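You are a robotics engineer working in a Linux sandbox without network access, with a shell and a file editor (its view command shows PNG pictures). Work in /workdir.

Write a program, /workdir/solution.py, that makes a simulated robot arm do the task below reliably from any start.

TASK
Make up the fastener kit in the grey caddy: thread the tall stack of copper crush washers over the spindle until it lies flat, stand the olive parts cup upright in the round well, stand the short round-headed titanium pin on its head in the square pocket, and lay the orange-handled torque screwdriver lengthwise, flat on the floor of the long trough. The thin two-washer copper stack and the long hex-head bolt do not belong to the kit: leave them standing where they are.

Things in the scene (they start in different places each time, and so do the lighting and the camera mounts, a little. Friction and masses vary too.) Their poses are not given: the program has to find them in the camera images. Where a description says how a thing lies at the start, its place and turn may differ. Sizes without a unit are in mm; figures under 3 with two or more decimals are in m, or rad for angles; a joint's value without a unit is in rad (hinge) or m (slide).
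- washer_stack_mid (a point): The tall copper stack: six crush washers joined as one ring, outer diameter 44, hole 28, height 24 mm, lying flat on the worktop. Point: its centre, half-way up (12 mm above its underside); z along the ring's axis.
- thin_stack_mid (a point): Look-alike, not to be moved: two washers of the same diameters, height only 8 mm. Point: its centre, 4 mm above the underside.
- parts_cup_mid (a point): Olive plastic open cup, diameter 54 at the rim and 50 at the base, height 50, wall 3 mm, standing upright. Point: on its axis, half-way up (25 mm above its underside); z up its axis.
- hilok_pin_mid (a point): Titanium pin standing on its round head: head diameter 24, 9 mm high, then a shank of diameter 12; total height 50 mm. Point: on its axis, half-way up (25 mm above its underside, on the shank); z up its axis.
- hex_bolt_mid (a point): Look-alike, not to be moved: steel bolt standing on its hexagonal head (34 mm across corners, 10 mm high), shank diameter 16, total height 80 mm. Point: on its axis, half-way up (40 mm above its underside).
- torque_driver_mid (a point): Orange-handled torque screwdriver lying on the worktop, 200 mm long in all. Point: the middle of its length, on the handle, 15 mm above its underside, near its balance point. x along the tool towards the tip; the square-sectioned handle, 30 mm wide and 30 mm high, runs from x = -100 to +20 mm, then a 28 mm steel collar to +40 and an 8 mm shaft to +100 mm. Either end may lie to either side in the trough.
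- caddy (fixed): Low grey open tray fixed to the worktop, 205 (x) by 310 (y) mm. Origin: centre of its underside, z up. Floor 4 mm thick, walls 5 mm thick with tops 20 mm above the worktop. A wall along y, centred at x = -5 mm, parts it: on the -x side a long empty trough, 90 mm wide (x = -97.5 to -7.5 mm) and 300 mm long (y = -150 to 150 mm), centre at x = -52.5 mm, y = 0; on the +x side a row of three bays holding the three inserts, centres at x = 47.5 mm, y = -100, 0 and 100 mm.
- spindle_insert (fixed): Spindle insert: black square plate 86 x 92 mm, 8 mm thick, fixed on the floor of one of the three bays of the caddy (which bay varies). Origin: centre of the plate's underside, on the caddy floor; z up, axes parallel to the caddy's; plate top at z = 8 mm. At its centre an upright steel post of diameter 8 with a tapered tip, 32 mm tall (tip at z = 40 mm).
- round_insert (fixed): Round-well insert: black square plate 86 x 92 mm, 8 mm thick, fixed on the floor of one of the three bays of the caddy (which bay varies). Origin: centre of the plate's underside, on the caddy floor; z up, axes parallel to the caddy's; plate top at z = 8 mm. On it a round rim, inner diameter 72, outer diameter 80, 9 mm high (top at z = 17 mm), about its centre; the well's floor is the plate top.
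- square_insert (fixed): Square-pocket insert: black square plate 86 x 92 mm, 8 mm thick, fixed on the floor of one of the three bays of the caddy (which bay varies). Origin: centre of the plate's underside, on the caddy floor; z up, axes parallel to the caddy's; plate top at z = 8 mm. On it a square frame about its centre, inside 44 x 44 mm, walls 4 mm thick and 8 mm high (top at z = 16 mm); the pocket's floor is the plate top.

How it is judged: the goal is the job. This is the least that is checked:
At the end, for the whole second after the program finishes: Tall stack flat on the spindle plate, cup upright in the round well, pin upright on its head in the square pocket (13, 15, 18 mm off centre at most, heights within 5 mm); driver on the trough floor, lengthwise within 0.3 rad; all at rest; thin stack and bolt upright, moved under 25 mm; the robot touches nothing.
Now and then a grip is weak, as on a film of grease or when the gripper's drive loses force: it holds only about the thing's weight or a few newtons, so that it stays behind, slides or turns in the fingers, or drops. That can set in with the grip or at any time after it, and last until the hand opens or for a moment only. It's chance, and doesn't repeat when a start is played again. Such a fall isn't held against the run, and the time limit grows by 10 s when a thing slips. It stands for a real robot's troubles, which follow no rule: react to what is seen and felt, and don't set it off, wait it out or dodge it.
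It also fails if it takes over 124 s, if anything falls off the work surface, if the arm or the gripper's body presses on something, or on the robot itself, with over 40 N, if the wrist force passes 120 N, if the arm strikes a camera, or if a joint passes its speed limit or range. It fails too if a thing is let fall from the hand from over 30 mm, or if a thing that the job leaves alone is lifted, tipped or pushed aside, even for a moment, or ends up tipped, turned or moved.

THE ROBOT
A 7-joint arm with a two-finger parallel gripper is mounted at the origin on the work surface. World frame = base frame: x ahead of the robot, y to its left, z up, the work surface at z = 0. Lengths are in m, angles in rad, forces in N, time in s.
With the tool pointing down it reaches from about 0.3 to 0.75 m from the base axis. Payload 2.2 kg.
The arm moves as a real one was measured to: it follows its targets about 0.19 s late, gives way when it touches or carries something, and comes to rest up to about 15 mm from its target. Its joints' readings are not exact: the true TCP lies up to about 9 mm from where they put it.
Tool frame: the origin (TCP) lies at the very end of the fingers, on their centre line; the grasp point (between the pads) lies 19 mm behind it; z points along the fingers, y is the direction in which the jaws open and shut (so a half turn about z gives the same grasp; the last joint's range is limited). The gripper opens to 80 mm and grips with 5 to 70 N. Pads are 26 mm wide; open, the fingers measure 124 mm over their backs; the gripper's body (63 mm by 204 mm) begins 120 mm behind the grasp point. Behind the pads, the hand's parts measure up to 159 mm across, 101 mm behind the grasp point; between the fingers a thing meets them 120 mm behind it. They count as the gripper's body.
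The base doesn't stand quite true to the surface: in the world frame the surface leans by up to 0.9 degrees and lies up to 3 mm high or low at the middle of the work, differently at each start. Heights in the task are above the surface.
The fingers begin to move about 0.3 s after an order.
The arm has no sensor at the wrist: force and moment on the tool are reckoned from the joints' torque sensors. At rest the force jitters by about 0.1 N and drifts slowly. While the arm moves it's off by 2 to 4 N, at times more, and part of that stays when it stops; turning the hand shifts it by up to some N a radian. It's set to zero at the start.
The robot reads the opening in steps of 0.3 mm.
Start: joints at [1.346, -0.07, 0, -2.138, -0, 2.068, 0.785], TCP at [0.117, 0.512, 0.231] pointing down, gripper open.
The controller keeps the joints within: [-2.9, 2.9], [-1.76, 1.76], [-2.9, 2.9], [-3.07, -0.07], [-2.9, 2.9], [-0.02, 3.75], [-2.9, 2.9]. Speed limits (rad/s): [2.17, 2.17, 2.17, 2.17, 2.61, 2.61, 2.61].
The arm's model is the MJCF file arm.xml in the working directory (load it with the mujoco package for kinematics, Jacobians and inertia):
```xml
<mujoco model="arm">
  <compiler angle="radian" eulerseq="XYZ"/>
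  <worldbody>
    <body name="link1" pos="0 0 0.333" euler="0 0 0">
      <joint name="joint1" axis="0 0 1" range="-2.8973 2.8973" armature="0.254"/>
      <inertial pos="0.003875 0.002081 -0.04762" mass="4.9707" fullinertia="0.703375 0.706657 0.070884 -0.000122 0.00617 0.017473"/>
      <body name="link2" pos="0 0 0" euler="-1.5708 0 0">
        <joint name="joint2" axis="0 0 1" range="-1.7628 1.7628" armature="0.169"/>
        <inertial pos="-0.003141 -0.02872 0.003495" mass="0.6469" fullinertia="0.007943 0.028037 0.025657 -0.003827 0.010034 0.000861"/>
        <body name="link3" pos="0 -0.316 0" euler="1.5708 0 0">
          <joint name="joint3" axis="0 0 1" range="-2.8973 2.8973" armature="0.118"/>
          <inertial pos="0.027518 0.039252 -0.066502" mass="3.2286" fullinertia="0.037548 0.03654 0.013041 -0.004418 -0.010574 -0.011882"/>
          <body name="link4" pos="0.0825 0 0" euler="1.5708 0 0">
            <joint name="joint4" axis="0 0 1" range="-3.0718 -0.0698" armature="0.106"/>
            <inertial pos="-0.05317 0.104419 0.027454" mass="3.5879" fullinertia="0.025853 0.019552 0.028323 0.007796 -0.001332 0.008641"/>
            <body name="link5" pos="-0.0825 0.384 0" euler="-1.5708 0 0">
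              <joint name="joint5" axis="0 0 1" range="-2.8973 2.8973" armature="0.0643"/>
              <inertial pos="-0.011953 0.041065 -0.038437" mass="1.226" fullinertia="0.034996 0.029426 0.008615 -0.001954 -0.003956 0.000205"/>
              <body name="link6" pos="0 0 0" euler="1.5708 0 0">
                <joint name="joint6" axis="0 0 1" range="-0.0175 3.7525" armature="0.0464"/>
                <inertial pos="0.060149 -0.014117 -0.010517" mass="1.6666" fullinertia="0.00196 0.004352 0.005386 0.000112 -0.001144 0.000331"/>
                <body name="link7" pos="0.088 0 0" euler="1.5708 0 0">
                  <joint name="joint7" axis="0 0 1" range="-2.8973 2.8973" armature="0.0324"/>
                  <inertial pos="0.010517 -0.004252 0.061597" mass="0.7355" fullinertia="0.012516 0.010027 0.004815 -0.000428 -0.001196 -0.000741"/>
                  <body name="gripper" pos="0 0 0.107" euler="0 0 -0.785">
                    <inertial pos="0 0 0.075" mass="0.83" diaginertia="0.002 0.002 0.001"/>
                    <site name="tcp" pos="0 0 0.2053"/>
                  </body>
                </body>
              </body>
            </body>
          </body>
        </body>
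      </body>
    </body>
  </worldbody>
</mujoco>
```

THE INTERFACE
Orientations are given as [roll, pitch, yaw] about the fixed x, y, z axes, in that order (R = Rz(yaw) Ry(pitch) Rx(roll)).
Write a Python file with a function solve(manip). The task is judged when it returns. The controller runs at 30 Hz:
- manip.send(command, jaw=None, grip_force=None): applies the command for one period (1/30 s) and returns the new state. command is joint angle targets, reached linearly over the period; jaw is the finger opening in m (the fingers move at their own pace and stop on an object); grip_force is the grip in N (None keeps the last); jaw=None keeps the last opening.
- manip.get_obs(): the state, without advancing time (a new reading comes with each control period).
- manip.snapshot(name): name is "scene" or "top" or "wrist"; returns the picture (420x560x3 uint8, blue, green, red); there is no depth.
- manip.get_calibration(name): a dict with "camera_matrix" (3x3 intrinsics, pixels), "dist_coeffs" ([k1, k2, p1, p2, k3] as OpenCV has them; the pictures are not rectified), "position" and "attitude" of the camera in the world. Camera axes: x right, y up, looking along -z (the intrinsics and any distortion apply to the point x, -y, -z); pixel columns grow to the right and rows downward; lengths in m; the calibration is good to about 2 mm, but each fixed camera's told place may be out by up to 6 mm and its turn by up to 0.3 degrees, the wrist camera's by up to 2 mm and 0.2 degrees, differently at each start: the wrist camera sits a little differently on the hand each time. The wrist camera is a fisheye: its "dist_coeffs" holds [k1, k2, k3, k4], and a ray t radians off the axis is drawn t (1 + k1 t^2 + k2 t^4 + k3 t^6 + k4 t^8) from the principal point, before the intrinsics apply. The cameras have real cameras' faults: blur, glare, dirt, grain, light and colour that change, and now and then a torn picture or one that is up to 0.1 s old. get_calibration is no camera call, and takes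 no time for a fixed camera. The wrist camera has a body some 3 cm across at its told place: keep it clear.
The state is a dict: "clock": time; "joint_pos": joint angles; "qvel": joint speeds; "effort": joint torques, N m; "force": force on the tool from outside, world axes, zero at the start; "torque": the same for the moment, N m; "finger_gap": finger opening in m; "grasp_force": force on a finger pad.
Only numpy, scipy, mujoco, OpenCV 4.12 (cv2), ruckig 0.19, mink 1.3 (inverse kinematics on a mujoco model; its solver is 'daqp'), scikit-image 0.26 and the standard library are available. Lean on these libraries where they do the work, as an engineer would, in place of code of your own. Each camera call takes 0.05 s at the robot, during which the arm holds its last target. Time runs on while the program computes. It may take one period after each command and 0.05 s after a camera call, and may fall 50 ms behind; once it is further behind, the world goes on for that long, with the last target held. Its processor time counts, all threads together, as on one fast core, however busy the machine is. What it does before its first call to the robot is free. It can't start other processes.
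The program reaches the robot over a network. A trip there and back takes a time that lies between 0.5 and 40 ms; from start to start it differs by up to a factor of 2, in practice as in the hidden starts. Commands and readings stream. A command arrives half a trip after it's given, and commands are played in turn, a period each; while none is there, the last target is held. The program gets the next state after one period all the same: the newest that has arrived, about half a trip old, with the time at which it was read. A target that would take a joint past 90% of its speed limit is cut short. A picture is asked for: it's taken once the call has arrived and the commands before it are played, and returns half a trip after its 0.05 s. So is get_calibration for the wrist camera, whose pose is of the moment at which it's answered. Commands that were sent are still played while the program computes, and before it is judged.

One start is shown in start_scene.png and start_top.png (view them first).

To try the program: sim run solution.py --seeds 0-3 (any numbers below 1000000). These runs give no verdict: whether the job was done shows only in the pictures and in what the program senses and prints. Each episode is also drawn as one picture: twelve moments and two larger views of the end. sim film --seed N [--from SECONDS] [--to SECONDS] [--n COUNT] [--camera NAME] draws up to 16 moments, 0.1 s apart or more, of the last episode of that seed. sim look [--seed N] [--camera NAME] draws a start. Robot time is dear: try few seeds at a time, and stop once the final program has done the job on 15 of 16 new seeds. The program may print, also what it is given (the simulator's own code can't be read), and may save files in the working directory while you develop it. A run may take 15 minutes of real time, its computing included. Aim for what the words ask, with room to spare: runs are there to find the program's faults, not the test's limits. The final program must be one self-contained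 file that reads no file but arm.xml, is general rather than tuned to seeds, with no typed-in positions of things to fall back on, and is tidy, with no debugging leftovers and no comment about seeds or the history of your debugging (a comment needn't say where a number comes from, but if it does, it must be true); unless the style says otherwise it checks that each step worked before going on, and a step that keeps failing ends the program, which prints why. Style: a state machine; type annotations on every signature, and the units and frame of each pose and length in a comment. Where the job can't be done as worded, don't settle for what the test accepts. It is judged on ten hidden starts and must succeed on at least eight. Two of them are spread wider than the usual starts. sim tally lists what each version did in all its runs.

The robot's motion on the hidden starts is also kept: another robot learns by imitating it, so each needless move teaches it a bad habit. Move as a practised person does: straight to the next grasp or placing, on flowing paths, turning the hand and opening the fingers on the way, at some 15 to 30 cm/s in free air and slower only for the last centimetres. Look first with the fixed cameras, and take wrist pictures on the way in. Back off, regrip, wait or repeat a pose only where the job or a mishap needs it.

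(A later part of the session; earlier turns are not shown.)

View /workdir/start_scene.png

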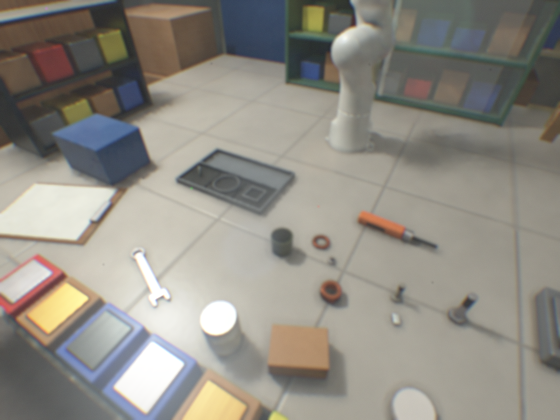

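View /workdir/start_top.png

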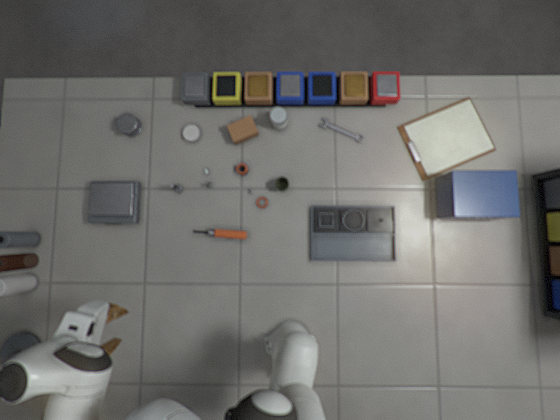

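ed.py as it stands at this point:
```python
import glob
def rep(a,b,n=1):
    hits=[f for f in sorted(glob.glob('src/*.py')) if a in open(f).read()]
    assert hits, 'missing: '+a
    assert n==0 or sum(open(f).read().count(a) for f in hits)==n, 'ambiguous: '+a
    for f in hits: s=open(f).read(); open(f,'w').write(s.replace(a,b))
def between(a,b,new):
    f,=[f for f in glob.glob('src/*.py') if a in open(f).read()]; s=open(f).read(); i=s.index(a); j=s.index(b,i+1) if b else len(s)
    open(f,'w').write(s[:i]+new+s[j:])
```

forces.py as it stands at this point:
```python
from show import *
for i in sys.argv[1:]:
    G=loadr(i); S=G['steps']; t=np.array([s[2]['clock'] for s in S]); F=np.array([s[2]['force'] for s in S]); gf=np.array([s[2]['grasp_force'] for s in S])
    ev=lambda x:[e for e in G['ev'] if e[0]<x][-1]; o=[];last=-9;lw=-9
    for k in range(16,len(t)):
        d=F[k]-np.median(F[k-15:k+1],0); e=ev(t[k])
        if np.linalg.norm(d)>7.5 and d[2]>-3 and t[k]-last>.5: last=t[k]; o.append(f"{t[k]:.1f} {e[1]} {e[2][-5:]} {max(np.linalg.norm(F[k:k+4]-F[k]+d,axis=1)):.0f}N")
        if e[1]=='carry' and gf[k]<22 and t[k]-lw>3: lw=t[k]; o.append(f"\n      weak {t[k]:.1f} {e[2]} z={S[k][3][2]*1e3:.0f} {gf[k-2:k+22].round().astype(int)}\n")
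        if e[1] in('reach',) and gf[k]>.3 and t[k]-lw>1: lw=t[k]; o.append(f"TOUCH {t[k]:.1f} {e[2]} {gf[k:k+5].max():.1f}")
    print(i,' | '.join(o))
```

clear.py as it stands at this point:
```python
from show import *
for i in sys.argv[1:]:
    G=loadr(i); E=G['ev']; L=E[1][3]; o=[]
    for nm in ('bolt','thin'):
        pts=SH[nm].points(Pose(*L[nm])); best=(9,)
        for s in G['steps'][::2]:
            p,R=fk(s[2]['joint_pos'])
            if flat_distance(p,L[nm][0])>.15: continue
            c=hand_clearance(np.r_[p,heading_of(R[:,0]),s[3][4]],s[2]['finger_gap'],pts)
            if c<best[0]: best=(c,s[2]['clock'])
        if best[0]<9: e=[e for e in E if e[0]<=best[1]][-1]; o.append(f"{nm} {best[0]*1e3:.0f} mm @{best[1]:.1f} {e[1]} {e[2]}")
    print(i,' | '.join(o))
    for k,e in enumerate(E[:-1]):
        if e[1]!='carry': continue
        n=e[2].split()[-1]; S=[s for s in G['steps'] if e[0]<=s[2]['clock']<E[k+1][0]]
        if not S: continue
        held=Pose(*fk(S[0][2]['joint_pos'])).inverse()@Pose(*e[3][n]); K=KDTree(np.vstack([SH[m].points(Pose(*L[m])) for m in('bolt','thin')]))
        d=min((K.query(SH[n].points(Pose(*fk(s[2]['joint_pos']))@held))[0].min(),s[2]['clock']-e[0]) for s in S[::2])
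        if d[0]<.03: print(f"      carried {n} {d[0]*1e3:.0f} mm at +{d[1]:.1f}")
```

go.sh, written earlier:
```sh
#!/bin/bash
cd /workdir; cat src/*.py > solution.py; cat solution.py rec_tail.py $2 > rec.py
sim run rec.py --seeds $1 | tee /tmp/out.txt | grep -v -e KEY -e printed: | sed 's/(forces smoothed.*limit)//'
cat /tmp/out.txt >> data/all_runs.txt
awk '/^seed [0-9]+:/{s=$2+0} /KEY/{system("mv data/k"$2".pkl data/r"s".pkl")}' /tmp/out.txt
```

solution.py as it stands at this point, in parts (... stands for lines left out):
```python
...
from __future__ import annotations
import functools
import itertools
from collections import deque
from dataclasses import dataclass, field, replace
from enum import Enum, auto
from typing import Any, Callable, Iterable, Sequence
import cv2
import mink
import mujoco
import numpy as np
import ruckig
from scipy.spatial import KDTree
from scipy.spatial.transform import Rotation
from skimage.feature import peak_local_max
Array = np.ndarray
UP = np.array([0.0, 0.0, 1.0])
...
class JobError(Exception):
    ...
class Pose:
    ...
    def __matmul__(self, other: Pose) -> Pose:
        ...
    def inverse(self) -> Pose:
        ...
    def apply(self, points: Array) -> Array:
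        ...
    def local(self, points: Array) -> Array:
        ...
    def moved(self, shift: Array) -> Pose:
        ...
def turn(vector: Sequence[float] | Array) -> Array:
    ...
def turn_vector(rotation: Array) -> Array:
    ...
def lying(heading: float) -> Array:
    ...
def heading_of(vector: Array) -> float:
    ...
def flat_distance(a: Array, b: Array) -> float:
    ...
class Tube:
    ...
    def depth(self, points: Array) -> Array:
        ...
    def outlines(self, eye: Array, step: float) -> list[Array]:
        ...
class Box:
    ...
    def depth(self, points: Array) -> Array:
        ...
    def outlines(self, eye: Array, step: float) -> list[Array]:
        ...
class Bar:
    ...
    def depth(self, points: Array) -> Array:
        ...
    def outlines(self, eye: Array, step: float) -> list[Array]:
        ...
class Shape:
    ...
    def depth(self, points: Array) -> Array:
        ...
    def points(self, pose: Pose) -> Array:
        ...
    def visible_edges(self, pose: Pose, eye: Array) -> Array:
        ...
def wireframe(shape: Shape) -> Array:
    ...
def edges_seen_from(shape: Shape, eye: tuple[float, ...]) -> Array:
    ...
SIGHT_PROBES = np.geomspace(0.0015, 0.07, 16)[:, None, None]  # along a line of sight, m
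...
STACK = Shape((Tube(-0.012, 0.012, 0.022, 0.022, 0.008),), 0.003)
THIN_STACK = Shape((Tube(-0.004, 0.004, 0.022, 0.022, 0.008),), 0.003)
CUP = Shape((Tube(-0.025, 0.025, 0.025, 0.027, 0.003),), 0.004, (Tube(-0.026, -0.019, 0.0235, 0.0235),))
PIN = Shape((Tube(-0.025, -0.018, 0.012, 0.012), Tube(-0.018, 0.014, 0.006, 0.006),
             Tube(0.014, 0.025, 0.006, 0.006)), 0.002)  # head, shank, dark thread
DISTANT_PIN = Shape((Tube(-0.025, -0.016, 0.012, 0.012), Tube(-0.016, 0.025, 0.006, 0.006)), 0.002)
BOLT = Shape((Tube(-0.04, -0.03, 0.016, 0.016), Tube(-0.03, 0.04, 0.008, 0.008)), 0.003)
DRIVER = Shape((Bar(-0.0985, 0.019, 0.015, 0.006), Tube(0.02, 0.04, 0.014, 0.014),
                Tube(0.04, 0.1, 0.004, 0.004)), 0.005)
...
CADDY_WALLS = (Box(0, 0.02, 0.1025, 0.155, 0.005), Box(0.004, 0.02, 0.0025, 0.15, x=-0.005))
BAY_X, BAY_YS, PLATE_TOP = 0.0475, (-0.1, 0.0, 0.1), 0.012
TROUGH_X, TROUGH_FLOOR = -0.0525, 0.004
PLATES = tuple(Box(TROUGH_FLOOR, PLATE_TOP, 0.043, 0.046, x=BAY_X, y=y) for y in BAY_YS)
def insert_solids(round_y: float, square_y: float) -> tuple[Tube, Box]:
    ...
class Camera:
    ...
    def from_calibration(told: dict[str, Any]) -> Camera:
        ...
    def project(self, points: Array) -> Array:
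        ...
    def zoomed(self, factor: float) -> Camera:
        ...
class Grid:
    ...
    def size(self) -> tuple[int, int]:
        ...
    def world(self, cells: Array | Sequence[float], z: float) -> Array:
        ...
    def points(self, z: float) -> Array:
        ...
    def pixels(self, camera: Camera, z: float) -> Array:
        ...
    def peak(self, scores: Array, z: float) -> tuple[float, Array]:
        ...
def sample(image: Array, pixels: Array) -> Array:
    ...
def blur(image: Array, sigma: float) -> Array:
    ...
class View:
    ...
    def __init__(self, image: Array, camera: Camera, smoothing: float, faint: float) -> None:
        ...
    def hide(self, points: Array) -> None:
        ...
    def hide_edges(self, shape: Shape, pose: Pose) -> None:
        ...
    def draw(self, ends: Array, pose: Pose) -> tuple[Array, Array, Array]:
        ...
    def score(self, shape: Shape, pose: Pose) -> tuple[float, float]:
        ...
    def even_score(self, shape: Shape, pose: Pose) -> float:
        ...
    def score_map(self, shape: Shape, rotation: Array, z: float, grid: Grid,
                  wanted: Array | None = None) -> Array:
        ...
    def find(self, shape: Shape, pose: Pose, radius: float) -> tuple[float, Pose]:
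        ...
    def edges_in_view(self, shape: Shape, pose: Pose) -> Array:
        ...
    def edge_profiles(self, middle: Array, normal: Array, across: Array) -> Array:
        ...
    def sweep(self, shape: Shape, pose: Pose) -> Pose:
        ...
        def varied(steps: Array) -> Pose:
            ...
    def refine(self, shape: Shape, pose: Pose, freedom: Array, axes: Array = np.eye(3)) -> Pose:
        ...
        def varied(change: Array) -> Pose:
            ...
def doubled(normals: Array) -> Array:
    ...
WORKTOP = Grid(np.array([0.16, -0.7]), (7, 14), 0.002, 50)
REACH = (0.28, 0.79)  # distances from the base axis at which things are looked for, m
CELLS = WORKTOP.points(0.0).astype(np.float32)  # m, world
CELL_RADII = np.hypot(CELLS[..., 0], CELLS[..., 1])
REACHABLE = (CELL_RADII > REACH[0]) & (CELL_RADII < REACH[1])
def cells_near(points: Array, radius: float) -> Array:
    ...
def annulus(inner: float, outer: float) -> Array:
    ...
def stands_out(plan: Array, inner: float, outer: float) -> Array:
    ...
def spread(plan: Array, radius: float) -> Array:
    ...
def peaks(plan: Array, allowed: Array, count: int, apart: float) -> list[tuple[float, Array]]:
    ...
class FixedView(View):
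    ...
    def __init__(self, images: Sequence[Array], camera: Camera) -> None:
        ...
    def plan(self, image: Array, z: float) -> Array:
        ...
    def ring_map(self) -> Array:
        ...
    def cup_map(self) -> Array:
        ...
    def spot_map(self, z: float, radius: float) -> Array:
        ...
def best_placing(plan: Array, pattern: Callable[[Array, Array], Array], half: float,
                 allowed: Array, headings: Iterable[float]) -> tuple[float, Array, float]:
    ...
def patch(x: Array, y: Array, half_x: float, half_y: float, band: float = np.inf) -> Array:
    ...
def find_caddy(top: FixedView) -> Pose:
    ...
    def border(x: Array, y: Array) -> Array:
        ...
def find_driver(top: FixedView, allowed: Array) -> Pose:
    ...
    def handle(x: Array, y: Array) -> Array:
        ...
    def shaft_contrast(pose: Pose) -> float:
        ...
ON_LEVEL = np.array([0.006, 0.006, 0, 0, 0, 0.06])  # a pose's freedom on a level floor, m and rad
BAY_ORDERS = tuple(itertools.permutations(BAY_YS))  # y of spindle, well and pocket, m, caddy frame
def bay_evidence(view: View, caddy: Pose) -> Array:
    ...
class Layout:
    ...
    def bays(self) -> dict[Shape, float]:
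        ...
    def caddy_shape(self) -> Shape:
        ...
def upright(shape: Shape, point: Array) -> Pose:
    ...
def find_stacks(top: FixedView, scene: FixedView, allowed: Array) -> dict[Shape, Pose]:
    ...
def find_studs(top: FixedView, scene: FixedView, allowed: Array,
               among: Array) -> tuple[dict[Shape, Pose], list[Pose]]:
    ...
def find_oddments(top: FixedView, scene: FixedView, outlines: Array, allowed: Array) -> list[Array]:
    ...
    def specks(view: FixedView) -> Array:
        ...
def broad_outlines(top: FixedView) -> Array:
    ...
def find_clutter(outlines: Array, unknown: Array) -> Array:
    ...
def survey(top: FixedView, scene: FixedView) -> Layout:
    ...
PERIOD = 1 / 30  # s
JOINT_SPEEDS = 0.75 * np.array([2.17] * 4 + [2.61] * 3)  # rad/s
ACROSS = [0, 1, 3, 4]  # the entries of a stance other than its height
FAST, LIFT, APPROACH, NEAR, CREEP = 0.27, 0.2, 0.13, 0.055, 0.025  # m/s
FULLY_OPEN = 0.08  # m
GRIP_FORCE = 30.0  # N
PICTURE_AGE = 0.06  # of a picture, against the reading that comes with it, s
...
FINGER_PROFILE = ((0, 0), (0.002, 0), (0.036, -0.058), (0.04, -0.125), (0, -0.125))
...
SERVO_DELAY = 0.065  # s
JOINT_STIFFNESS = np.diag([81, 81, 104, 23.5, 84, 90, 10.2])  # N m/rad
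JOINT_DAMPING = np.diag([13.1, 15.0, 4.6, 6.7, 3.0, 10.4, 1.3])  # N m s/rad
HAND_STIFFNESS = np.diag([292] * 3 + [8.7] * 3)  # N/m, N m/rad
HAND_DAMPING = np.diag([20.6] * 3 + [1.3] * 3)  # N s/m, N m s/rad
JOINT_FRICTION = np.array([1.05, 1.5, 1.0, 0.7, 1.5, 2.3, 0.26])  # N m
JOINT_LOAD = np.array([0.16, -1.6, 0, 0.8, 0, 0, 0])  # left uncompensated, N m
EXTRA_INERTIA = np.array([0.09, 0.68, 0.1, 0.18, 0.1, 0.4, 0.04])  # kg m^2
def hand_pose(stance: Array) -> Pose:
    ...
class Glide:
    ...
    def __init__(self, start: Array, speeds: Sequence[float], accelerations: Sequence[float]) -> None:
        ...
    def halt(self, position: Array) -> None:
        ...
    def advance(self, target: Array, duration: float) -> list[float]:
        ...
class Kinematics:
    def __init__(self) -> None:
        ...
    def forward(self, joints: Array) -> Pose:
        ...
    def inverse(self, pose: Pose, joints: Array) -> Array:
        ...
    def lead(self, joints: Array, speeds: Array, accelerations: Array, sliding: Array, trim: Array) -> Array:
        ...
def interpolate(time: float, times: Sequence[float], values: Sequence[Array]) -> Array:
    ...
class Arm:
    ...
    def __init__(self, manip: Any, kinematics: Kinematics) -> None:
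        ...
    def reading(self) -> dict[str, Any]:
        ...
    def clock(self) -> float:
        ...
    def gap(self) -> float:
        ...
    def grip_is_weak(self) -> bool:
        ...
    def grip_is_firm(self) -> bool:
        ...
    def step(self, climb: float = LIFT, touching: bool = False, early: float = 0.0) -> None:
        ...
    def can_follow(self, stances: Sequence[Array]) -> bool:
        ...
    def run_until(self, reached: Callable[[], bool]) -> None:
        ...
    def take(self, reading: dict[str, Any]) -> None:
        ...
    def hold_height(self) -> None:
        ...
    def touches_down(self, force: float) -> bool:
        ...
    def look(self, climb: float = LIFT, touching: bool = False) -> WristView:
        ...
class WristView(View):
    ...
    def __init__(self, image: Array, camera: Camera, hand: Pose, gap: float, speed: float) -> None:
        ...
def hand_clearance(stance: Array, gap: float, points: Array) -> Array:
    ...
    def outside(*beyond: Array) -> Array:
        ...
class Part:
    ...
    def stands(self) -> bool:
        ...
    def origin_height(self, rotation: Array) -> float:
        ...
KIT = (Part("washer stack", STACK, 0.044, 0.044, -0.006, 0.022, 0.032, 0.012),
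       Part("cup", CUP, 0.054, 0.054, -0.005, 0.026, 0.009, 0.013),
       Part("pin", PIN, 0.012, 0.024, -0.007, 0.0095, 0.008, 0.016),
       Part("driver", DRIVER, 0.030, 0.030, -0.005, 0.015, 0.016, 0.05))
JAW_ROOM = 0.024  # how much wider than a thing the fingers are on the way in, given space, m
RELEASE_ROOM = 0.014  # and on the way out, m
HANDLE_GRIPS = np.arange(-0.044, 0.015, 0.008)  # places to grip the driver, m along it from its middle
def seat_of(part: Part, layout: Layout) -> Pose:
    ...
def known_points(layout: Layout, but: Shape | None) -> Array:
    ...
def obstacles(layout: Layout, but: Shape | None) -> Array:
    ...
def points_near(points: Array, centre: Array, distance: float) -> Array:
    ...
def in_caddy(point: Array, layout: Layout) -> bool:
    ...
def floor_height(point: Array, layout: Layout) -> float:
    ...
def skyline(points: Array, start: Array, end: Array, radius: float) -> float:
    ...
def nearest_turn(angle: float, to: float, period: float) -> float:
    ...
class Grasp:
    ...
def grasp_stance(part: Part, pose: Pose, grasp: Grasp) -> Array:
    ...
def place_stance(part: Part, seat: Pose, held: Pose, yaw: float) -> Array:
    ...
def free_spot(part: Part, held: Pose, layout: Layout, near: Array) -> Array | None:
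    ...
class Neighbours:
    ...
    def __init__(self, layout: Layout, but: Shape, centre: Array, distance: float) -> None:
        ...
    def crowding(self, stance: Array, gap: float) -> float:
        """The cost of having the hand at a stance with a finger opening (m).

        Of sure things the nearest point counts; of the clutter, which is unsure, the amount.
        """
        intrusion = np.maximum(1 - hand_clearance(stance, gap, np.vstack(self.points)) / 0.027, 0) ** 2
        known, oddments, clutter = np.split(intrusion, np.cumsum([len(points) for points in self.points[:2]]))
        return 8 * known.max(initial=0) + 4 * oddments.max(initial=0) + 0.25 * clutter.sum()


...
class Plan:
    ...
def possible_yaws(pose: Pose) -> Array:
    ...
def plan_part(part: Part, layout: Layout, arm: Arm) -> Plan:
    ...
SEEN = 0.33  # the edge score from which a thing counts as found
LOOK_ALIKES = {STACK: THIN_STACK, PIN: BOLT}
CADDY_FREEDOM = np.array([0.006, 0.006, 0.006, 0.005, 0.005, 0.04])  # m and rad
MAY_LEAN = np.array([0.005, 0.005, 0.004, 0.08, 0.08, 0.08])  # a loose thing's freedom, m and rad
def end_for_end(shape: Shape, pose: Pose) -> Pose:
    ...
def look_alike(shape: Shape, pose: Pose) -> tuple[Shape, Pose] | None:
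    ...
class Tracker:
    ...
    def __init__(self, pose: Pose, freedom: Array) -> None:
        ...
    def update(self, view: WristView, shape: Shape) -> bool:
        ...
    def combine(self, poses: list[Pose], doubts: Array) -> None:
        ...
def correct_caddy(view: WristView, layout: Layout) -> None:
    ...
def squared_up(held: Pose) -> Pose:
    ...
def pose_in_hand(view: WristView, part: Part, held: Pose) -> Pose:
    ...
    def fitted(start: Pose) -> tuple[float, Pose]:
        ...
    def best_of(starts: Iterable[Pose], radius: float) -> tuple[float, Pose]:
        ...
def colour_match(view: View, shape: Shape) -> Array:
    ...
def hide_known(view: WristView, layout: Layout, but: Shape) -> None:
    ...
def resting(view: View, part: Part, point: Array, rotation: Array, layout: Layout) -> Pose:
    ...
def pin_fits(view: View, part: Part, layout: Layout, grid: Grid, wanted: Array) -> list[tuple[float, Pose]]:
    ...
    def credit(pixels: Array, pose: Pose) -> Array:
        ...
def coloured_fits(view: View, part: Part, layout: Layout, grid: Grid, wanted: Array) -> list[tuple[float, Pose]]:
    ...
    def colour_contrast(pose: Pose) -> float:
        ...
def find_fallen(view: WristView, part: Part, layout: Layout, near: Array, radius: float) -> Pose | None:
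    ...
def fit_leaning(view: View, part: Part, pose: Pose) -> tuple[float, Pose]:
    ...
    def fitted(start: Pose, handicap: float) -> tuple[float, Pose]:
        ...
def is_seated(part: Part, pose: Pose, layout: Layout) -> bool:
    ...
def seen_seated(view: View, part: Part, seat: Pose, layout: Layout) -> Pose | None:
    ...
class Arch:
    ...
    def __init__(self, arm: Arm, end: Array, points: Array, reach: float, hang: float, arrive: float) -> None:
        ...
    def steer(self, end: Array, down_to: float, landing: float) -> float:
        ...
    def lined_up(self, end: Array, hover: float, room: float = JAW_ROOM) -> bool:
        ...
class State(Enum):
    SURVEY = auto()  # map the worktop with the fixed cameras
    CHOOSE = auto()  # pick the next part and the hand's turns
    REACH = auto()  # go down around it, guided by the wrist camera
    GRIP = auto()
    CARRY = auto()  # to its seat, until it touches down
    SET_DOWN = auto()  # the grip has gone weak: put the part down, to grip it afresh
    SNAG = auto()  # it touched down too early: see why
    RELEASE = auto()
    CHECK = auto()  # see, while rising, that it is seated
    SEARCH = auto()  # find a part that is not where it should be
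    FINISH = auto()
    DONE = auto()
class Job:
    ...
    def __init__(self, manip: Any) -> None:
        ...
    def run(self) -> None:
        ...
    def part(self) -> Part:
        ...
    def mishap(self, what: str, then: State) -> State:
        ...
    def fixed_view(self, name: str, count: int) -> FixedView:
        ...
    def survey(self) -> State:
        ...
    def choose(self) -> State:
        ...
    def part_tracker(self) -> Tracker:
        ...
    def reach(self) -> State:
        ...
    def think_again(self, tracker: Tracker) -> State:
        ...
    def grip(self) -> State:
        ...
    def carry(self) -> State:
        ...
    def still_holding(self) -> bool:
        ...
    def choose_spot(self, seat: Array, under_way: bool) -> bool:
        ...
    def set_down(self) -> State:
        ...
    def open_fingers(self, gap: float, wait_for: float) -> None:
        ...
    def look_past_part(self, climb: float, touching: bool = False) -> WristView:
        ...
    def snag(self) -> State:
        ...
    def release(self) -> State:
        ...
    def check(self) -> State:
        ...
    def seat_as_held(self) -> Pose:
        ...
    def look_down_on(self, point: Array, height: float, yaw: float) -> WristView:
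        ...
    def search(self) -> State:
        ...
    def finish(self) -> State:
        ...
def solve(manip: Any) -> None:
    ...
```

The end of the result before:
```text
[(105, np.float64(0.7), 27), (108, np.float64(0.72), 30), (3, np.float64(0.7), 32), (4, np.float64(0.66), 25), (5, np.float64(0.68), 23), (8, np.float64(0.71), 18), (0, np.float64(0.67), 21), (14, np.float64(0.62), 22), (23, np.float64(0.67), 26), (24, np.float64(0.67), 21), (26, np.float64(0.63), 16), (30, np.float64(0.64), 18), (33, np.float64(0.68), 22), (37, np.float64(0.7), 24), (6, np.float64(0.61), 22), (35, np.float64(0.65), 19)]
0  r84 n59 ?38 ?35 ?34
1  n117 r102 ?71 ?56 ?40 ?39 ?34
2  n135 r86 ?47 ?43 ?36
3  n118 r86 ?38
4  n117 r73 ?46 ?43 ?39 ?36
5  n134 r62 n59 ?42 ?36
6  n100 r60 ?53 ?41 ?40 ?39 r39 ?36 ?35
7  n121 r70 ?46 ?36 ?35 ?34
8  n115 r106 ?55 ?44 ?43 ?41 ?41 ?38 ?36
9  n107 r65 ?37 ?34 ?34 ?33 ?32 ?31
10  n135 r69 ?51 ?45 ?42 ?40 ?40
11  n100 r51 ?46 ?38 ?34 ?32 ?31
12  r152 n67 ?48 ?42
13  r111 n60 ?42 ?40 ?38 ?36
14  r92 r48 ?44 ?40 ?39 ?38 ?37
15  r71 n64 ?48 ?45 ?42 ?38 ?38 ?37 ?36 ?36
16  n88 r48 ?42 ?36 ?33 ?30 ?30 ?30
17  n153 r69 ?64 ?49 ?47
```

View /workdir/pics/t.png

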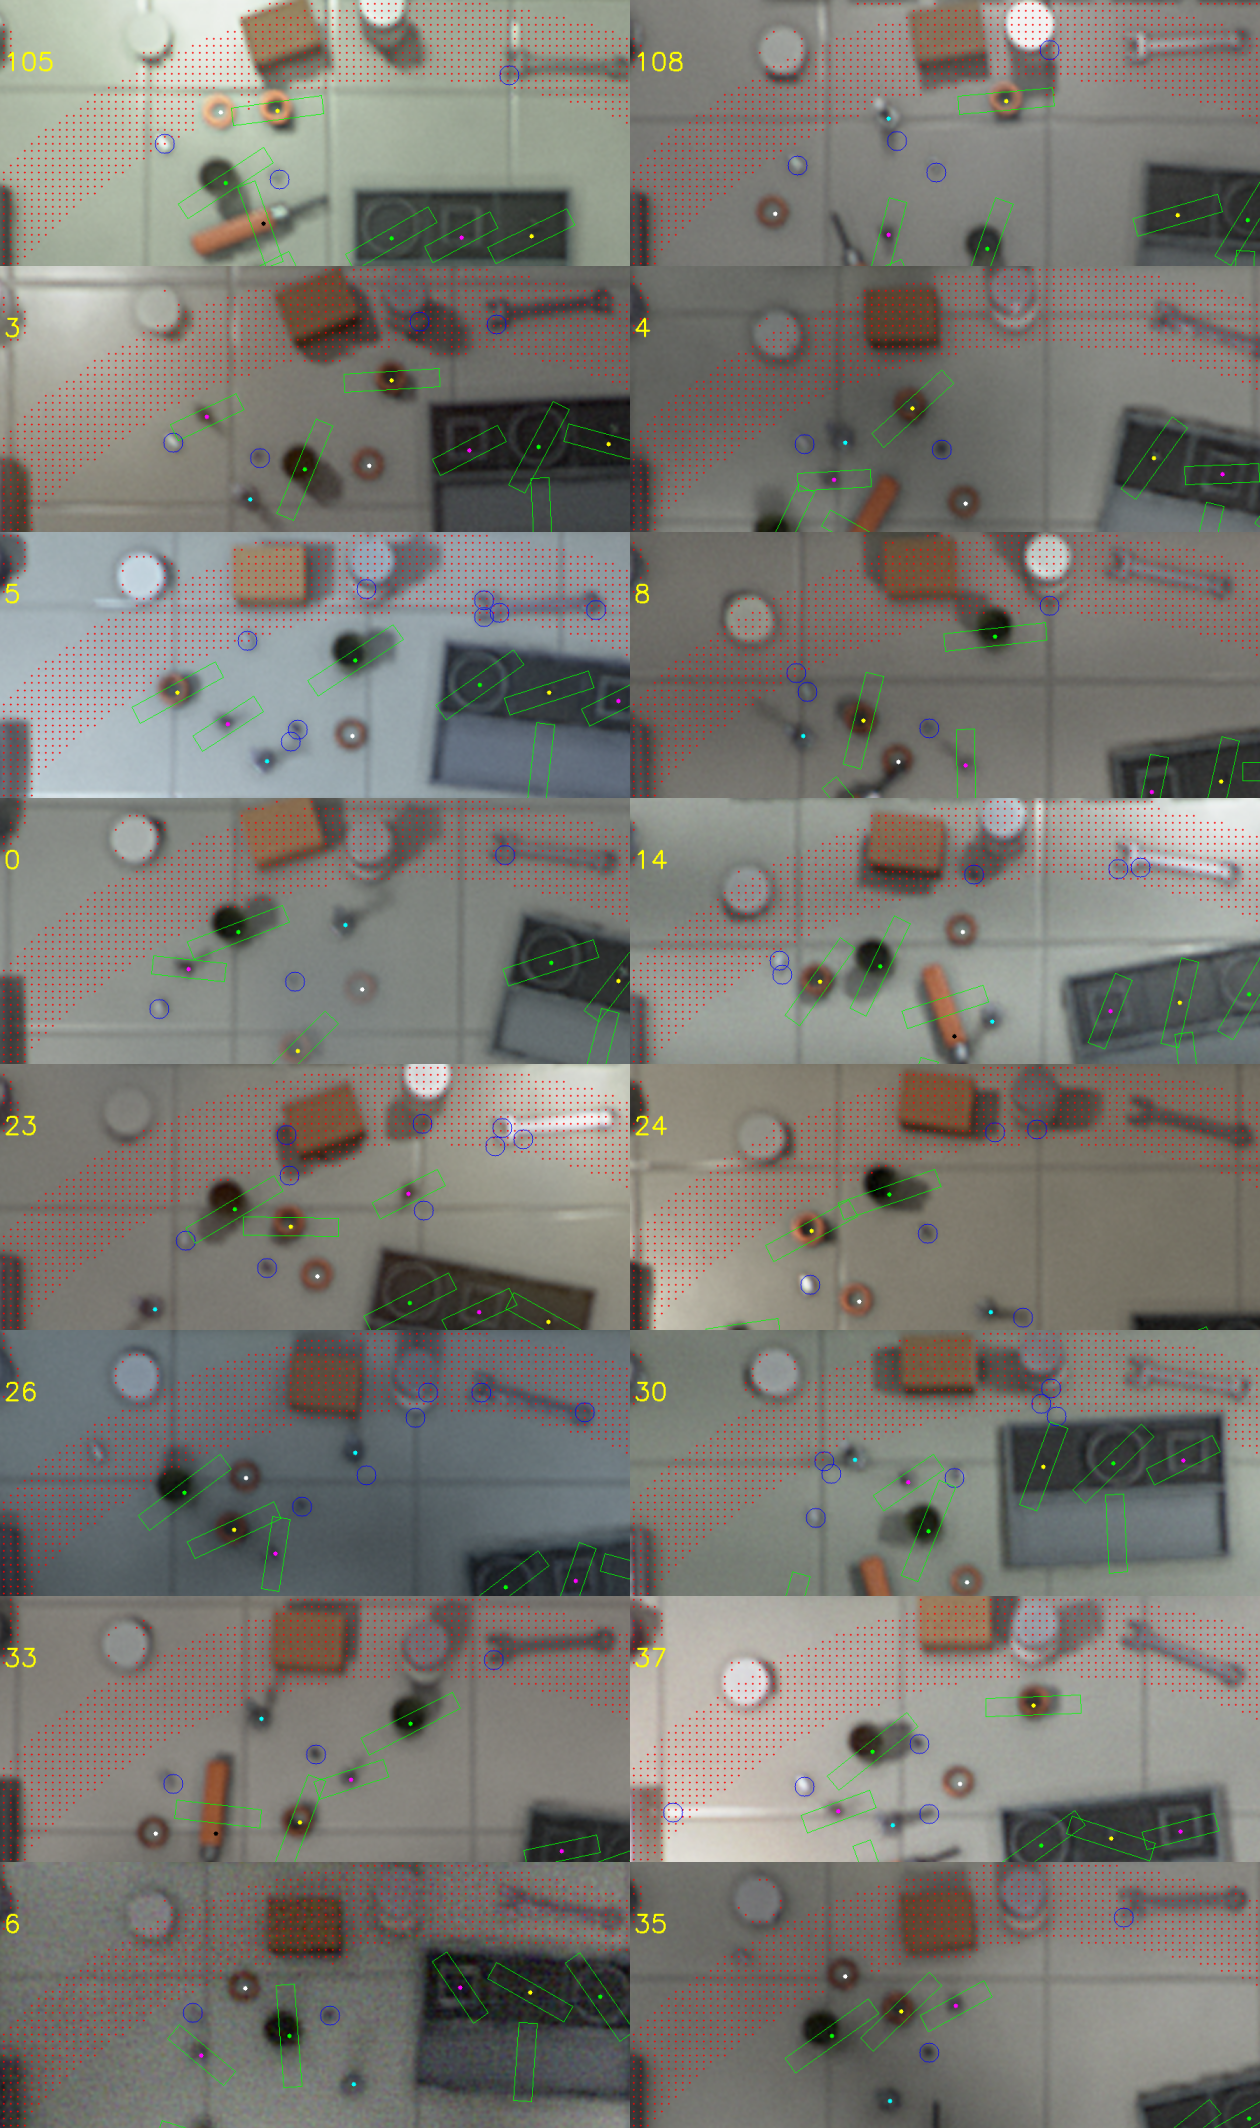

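```bash
cd /workdir && export OPENBLAS_NUM_THREADS=1; python - <<'E'
from ed import *
rep('8 * known.max(initial=0) + 4 * oddments.max(initial=0) + 0.25 * clutter.sum()','12 * known.max(initial=0) + 5 * oddments.max(initial=0) + 0.15 * clutter.sum()')
E
python t20.py b 105 108 3 8 23 33; unset OPENBLAS_NUM_THREADS; ./go.sh 105,108,32 | grep -v drawn; sim tally | tail -2; python forces.py 105 108 32; python clear.py 105 108 32; python show.py 108 | head -1
```

View /workdir/pics/t.png

View /workdir/pics/p.png

```text
[(105, np.float64(0.7), 34), (108, np.float64(0.72), 24), (3, np.float64(0.7), 25), (8, np.float64(0.71), 28), (23, np.float64(0.67), 22), (33, np.float64(0.68), 20)]
seed 105: ran (34.81 s, 1.02 s of it while the program computed)
  peaks : {'wrist_N': 6.34, 'joint_speed': 0.58}
    The kit is complete.
seed 108: ran (39.73 s, 1.0 s of it while the program computed)
  peaks : {'wrist_N': 5.05, 'joint_speed': 0.48}
    The kit is complete.
seed 32: ran (37.46 s, 0.88 s of it while the program computed)
  peaks : {'wrist_N': 6.97, 'joint_speed': 0.46}
    The kit is complete.
3 run
version 17, rec.py: 3 runs, on seeds 32,105,108; peak wrist force 7 N, highest fall 0 mm, largest shift of a thing to be left alone 0 mm
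The program as it stands hasn't run.
105 8.2 carry cup 8N | 32.3 carry stack 10N
108 27.8 carry pin 8N
32 8.8 carry cup 8N | 18.3 carry stack 17N | 25.9 carry pin 17N | 34.9 carry river 9N
0.0:survey 1.3:choose 1.4:reach 5.1:grip 5.8:carry 9.1:release 9.4:check 9.9:choose 10.0:reach 13.1:grip 13.7:carry 18.4:release 18.8:check 19.2:choose 19.3:reach 22.5:grip 23.2:carry 27.8:release 28.2:check 28.6:choose 28.6:reach 32.3:grip 33.0:carry 37.2:release 37.6:check 38.0:choose 38.0:finish
Traceback (most recent call last):
  File "/workdir/clear.py", line 10, in <module>
    if c<best[0]: best=(c,s[2]['clock'])
       ^^^^^^^^^
ValueError: The truth value of an array with more than one element is ambiguous. Use a.any() or a.all()
```

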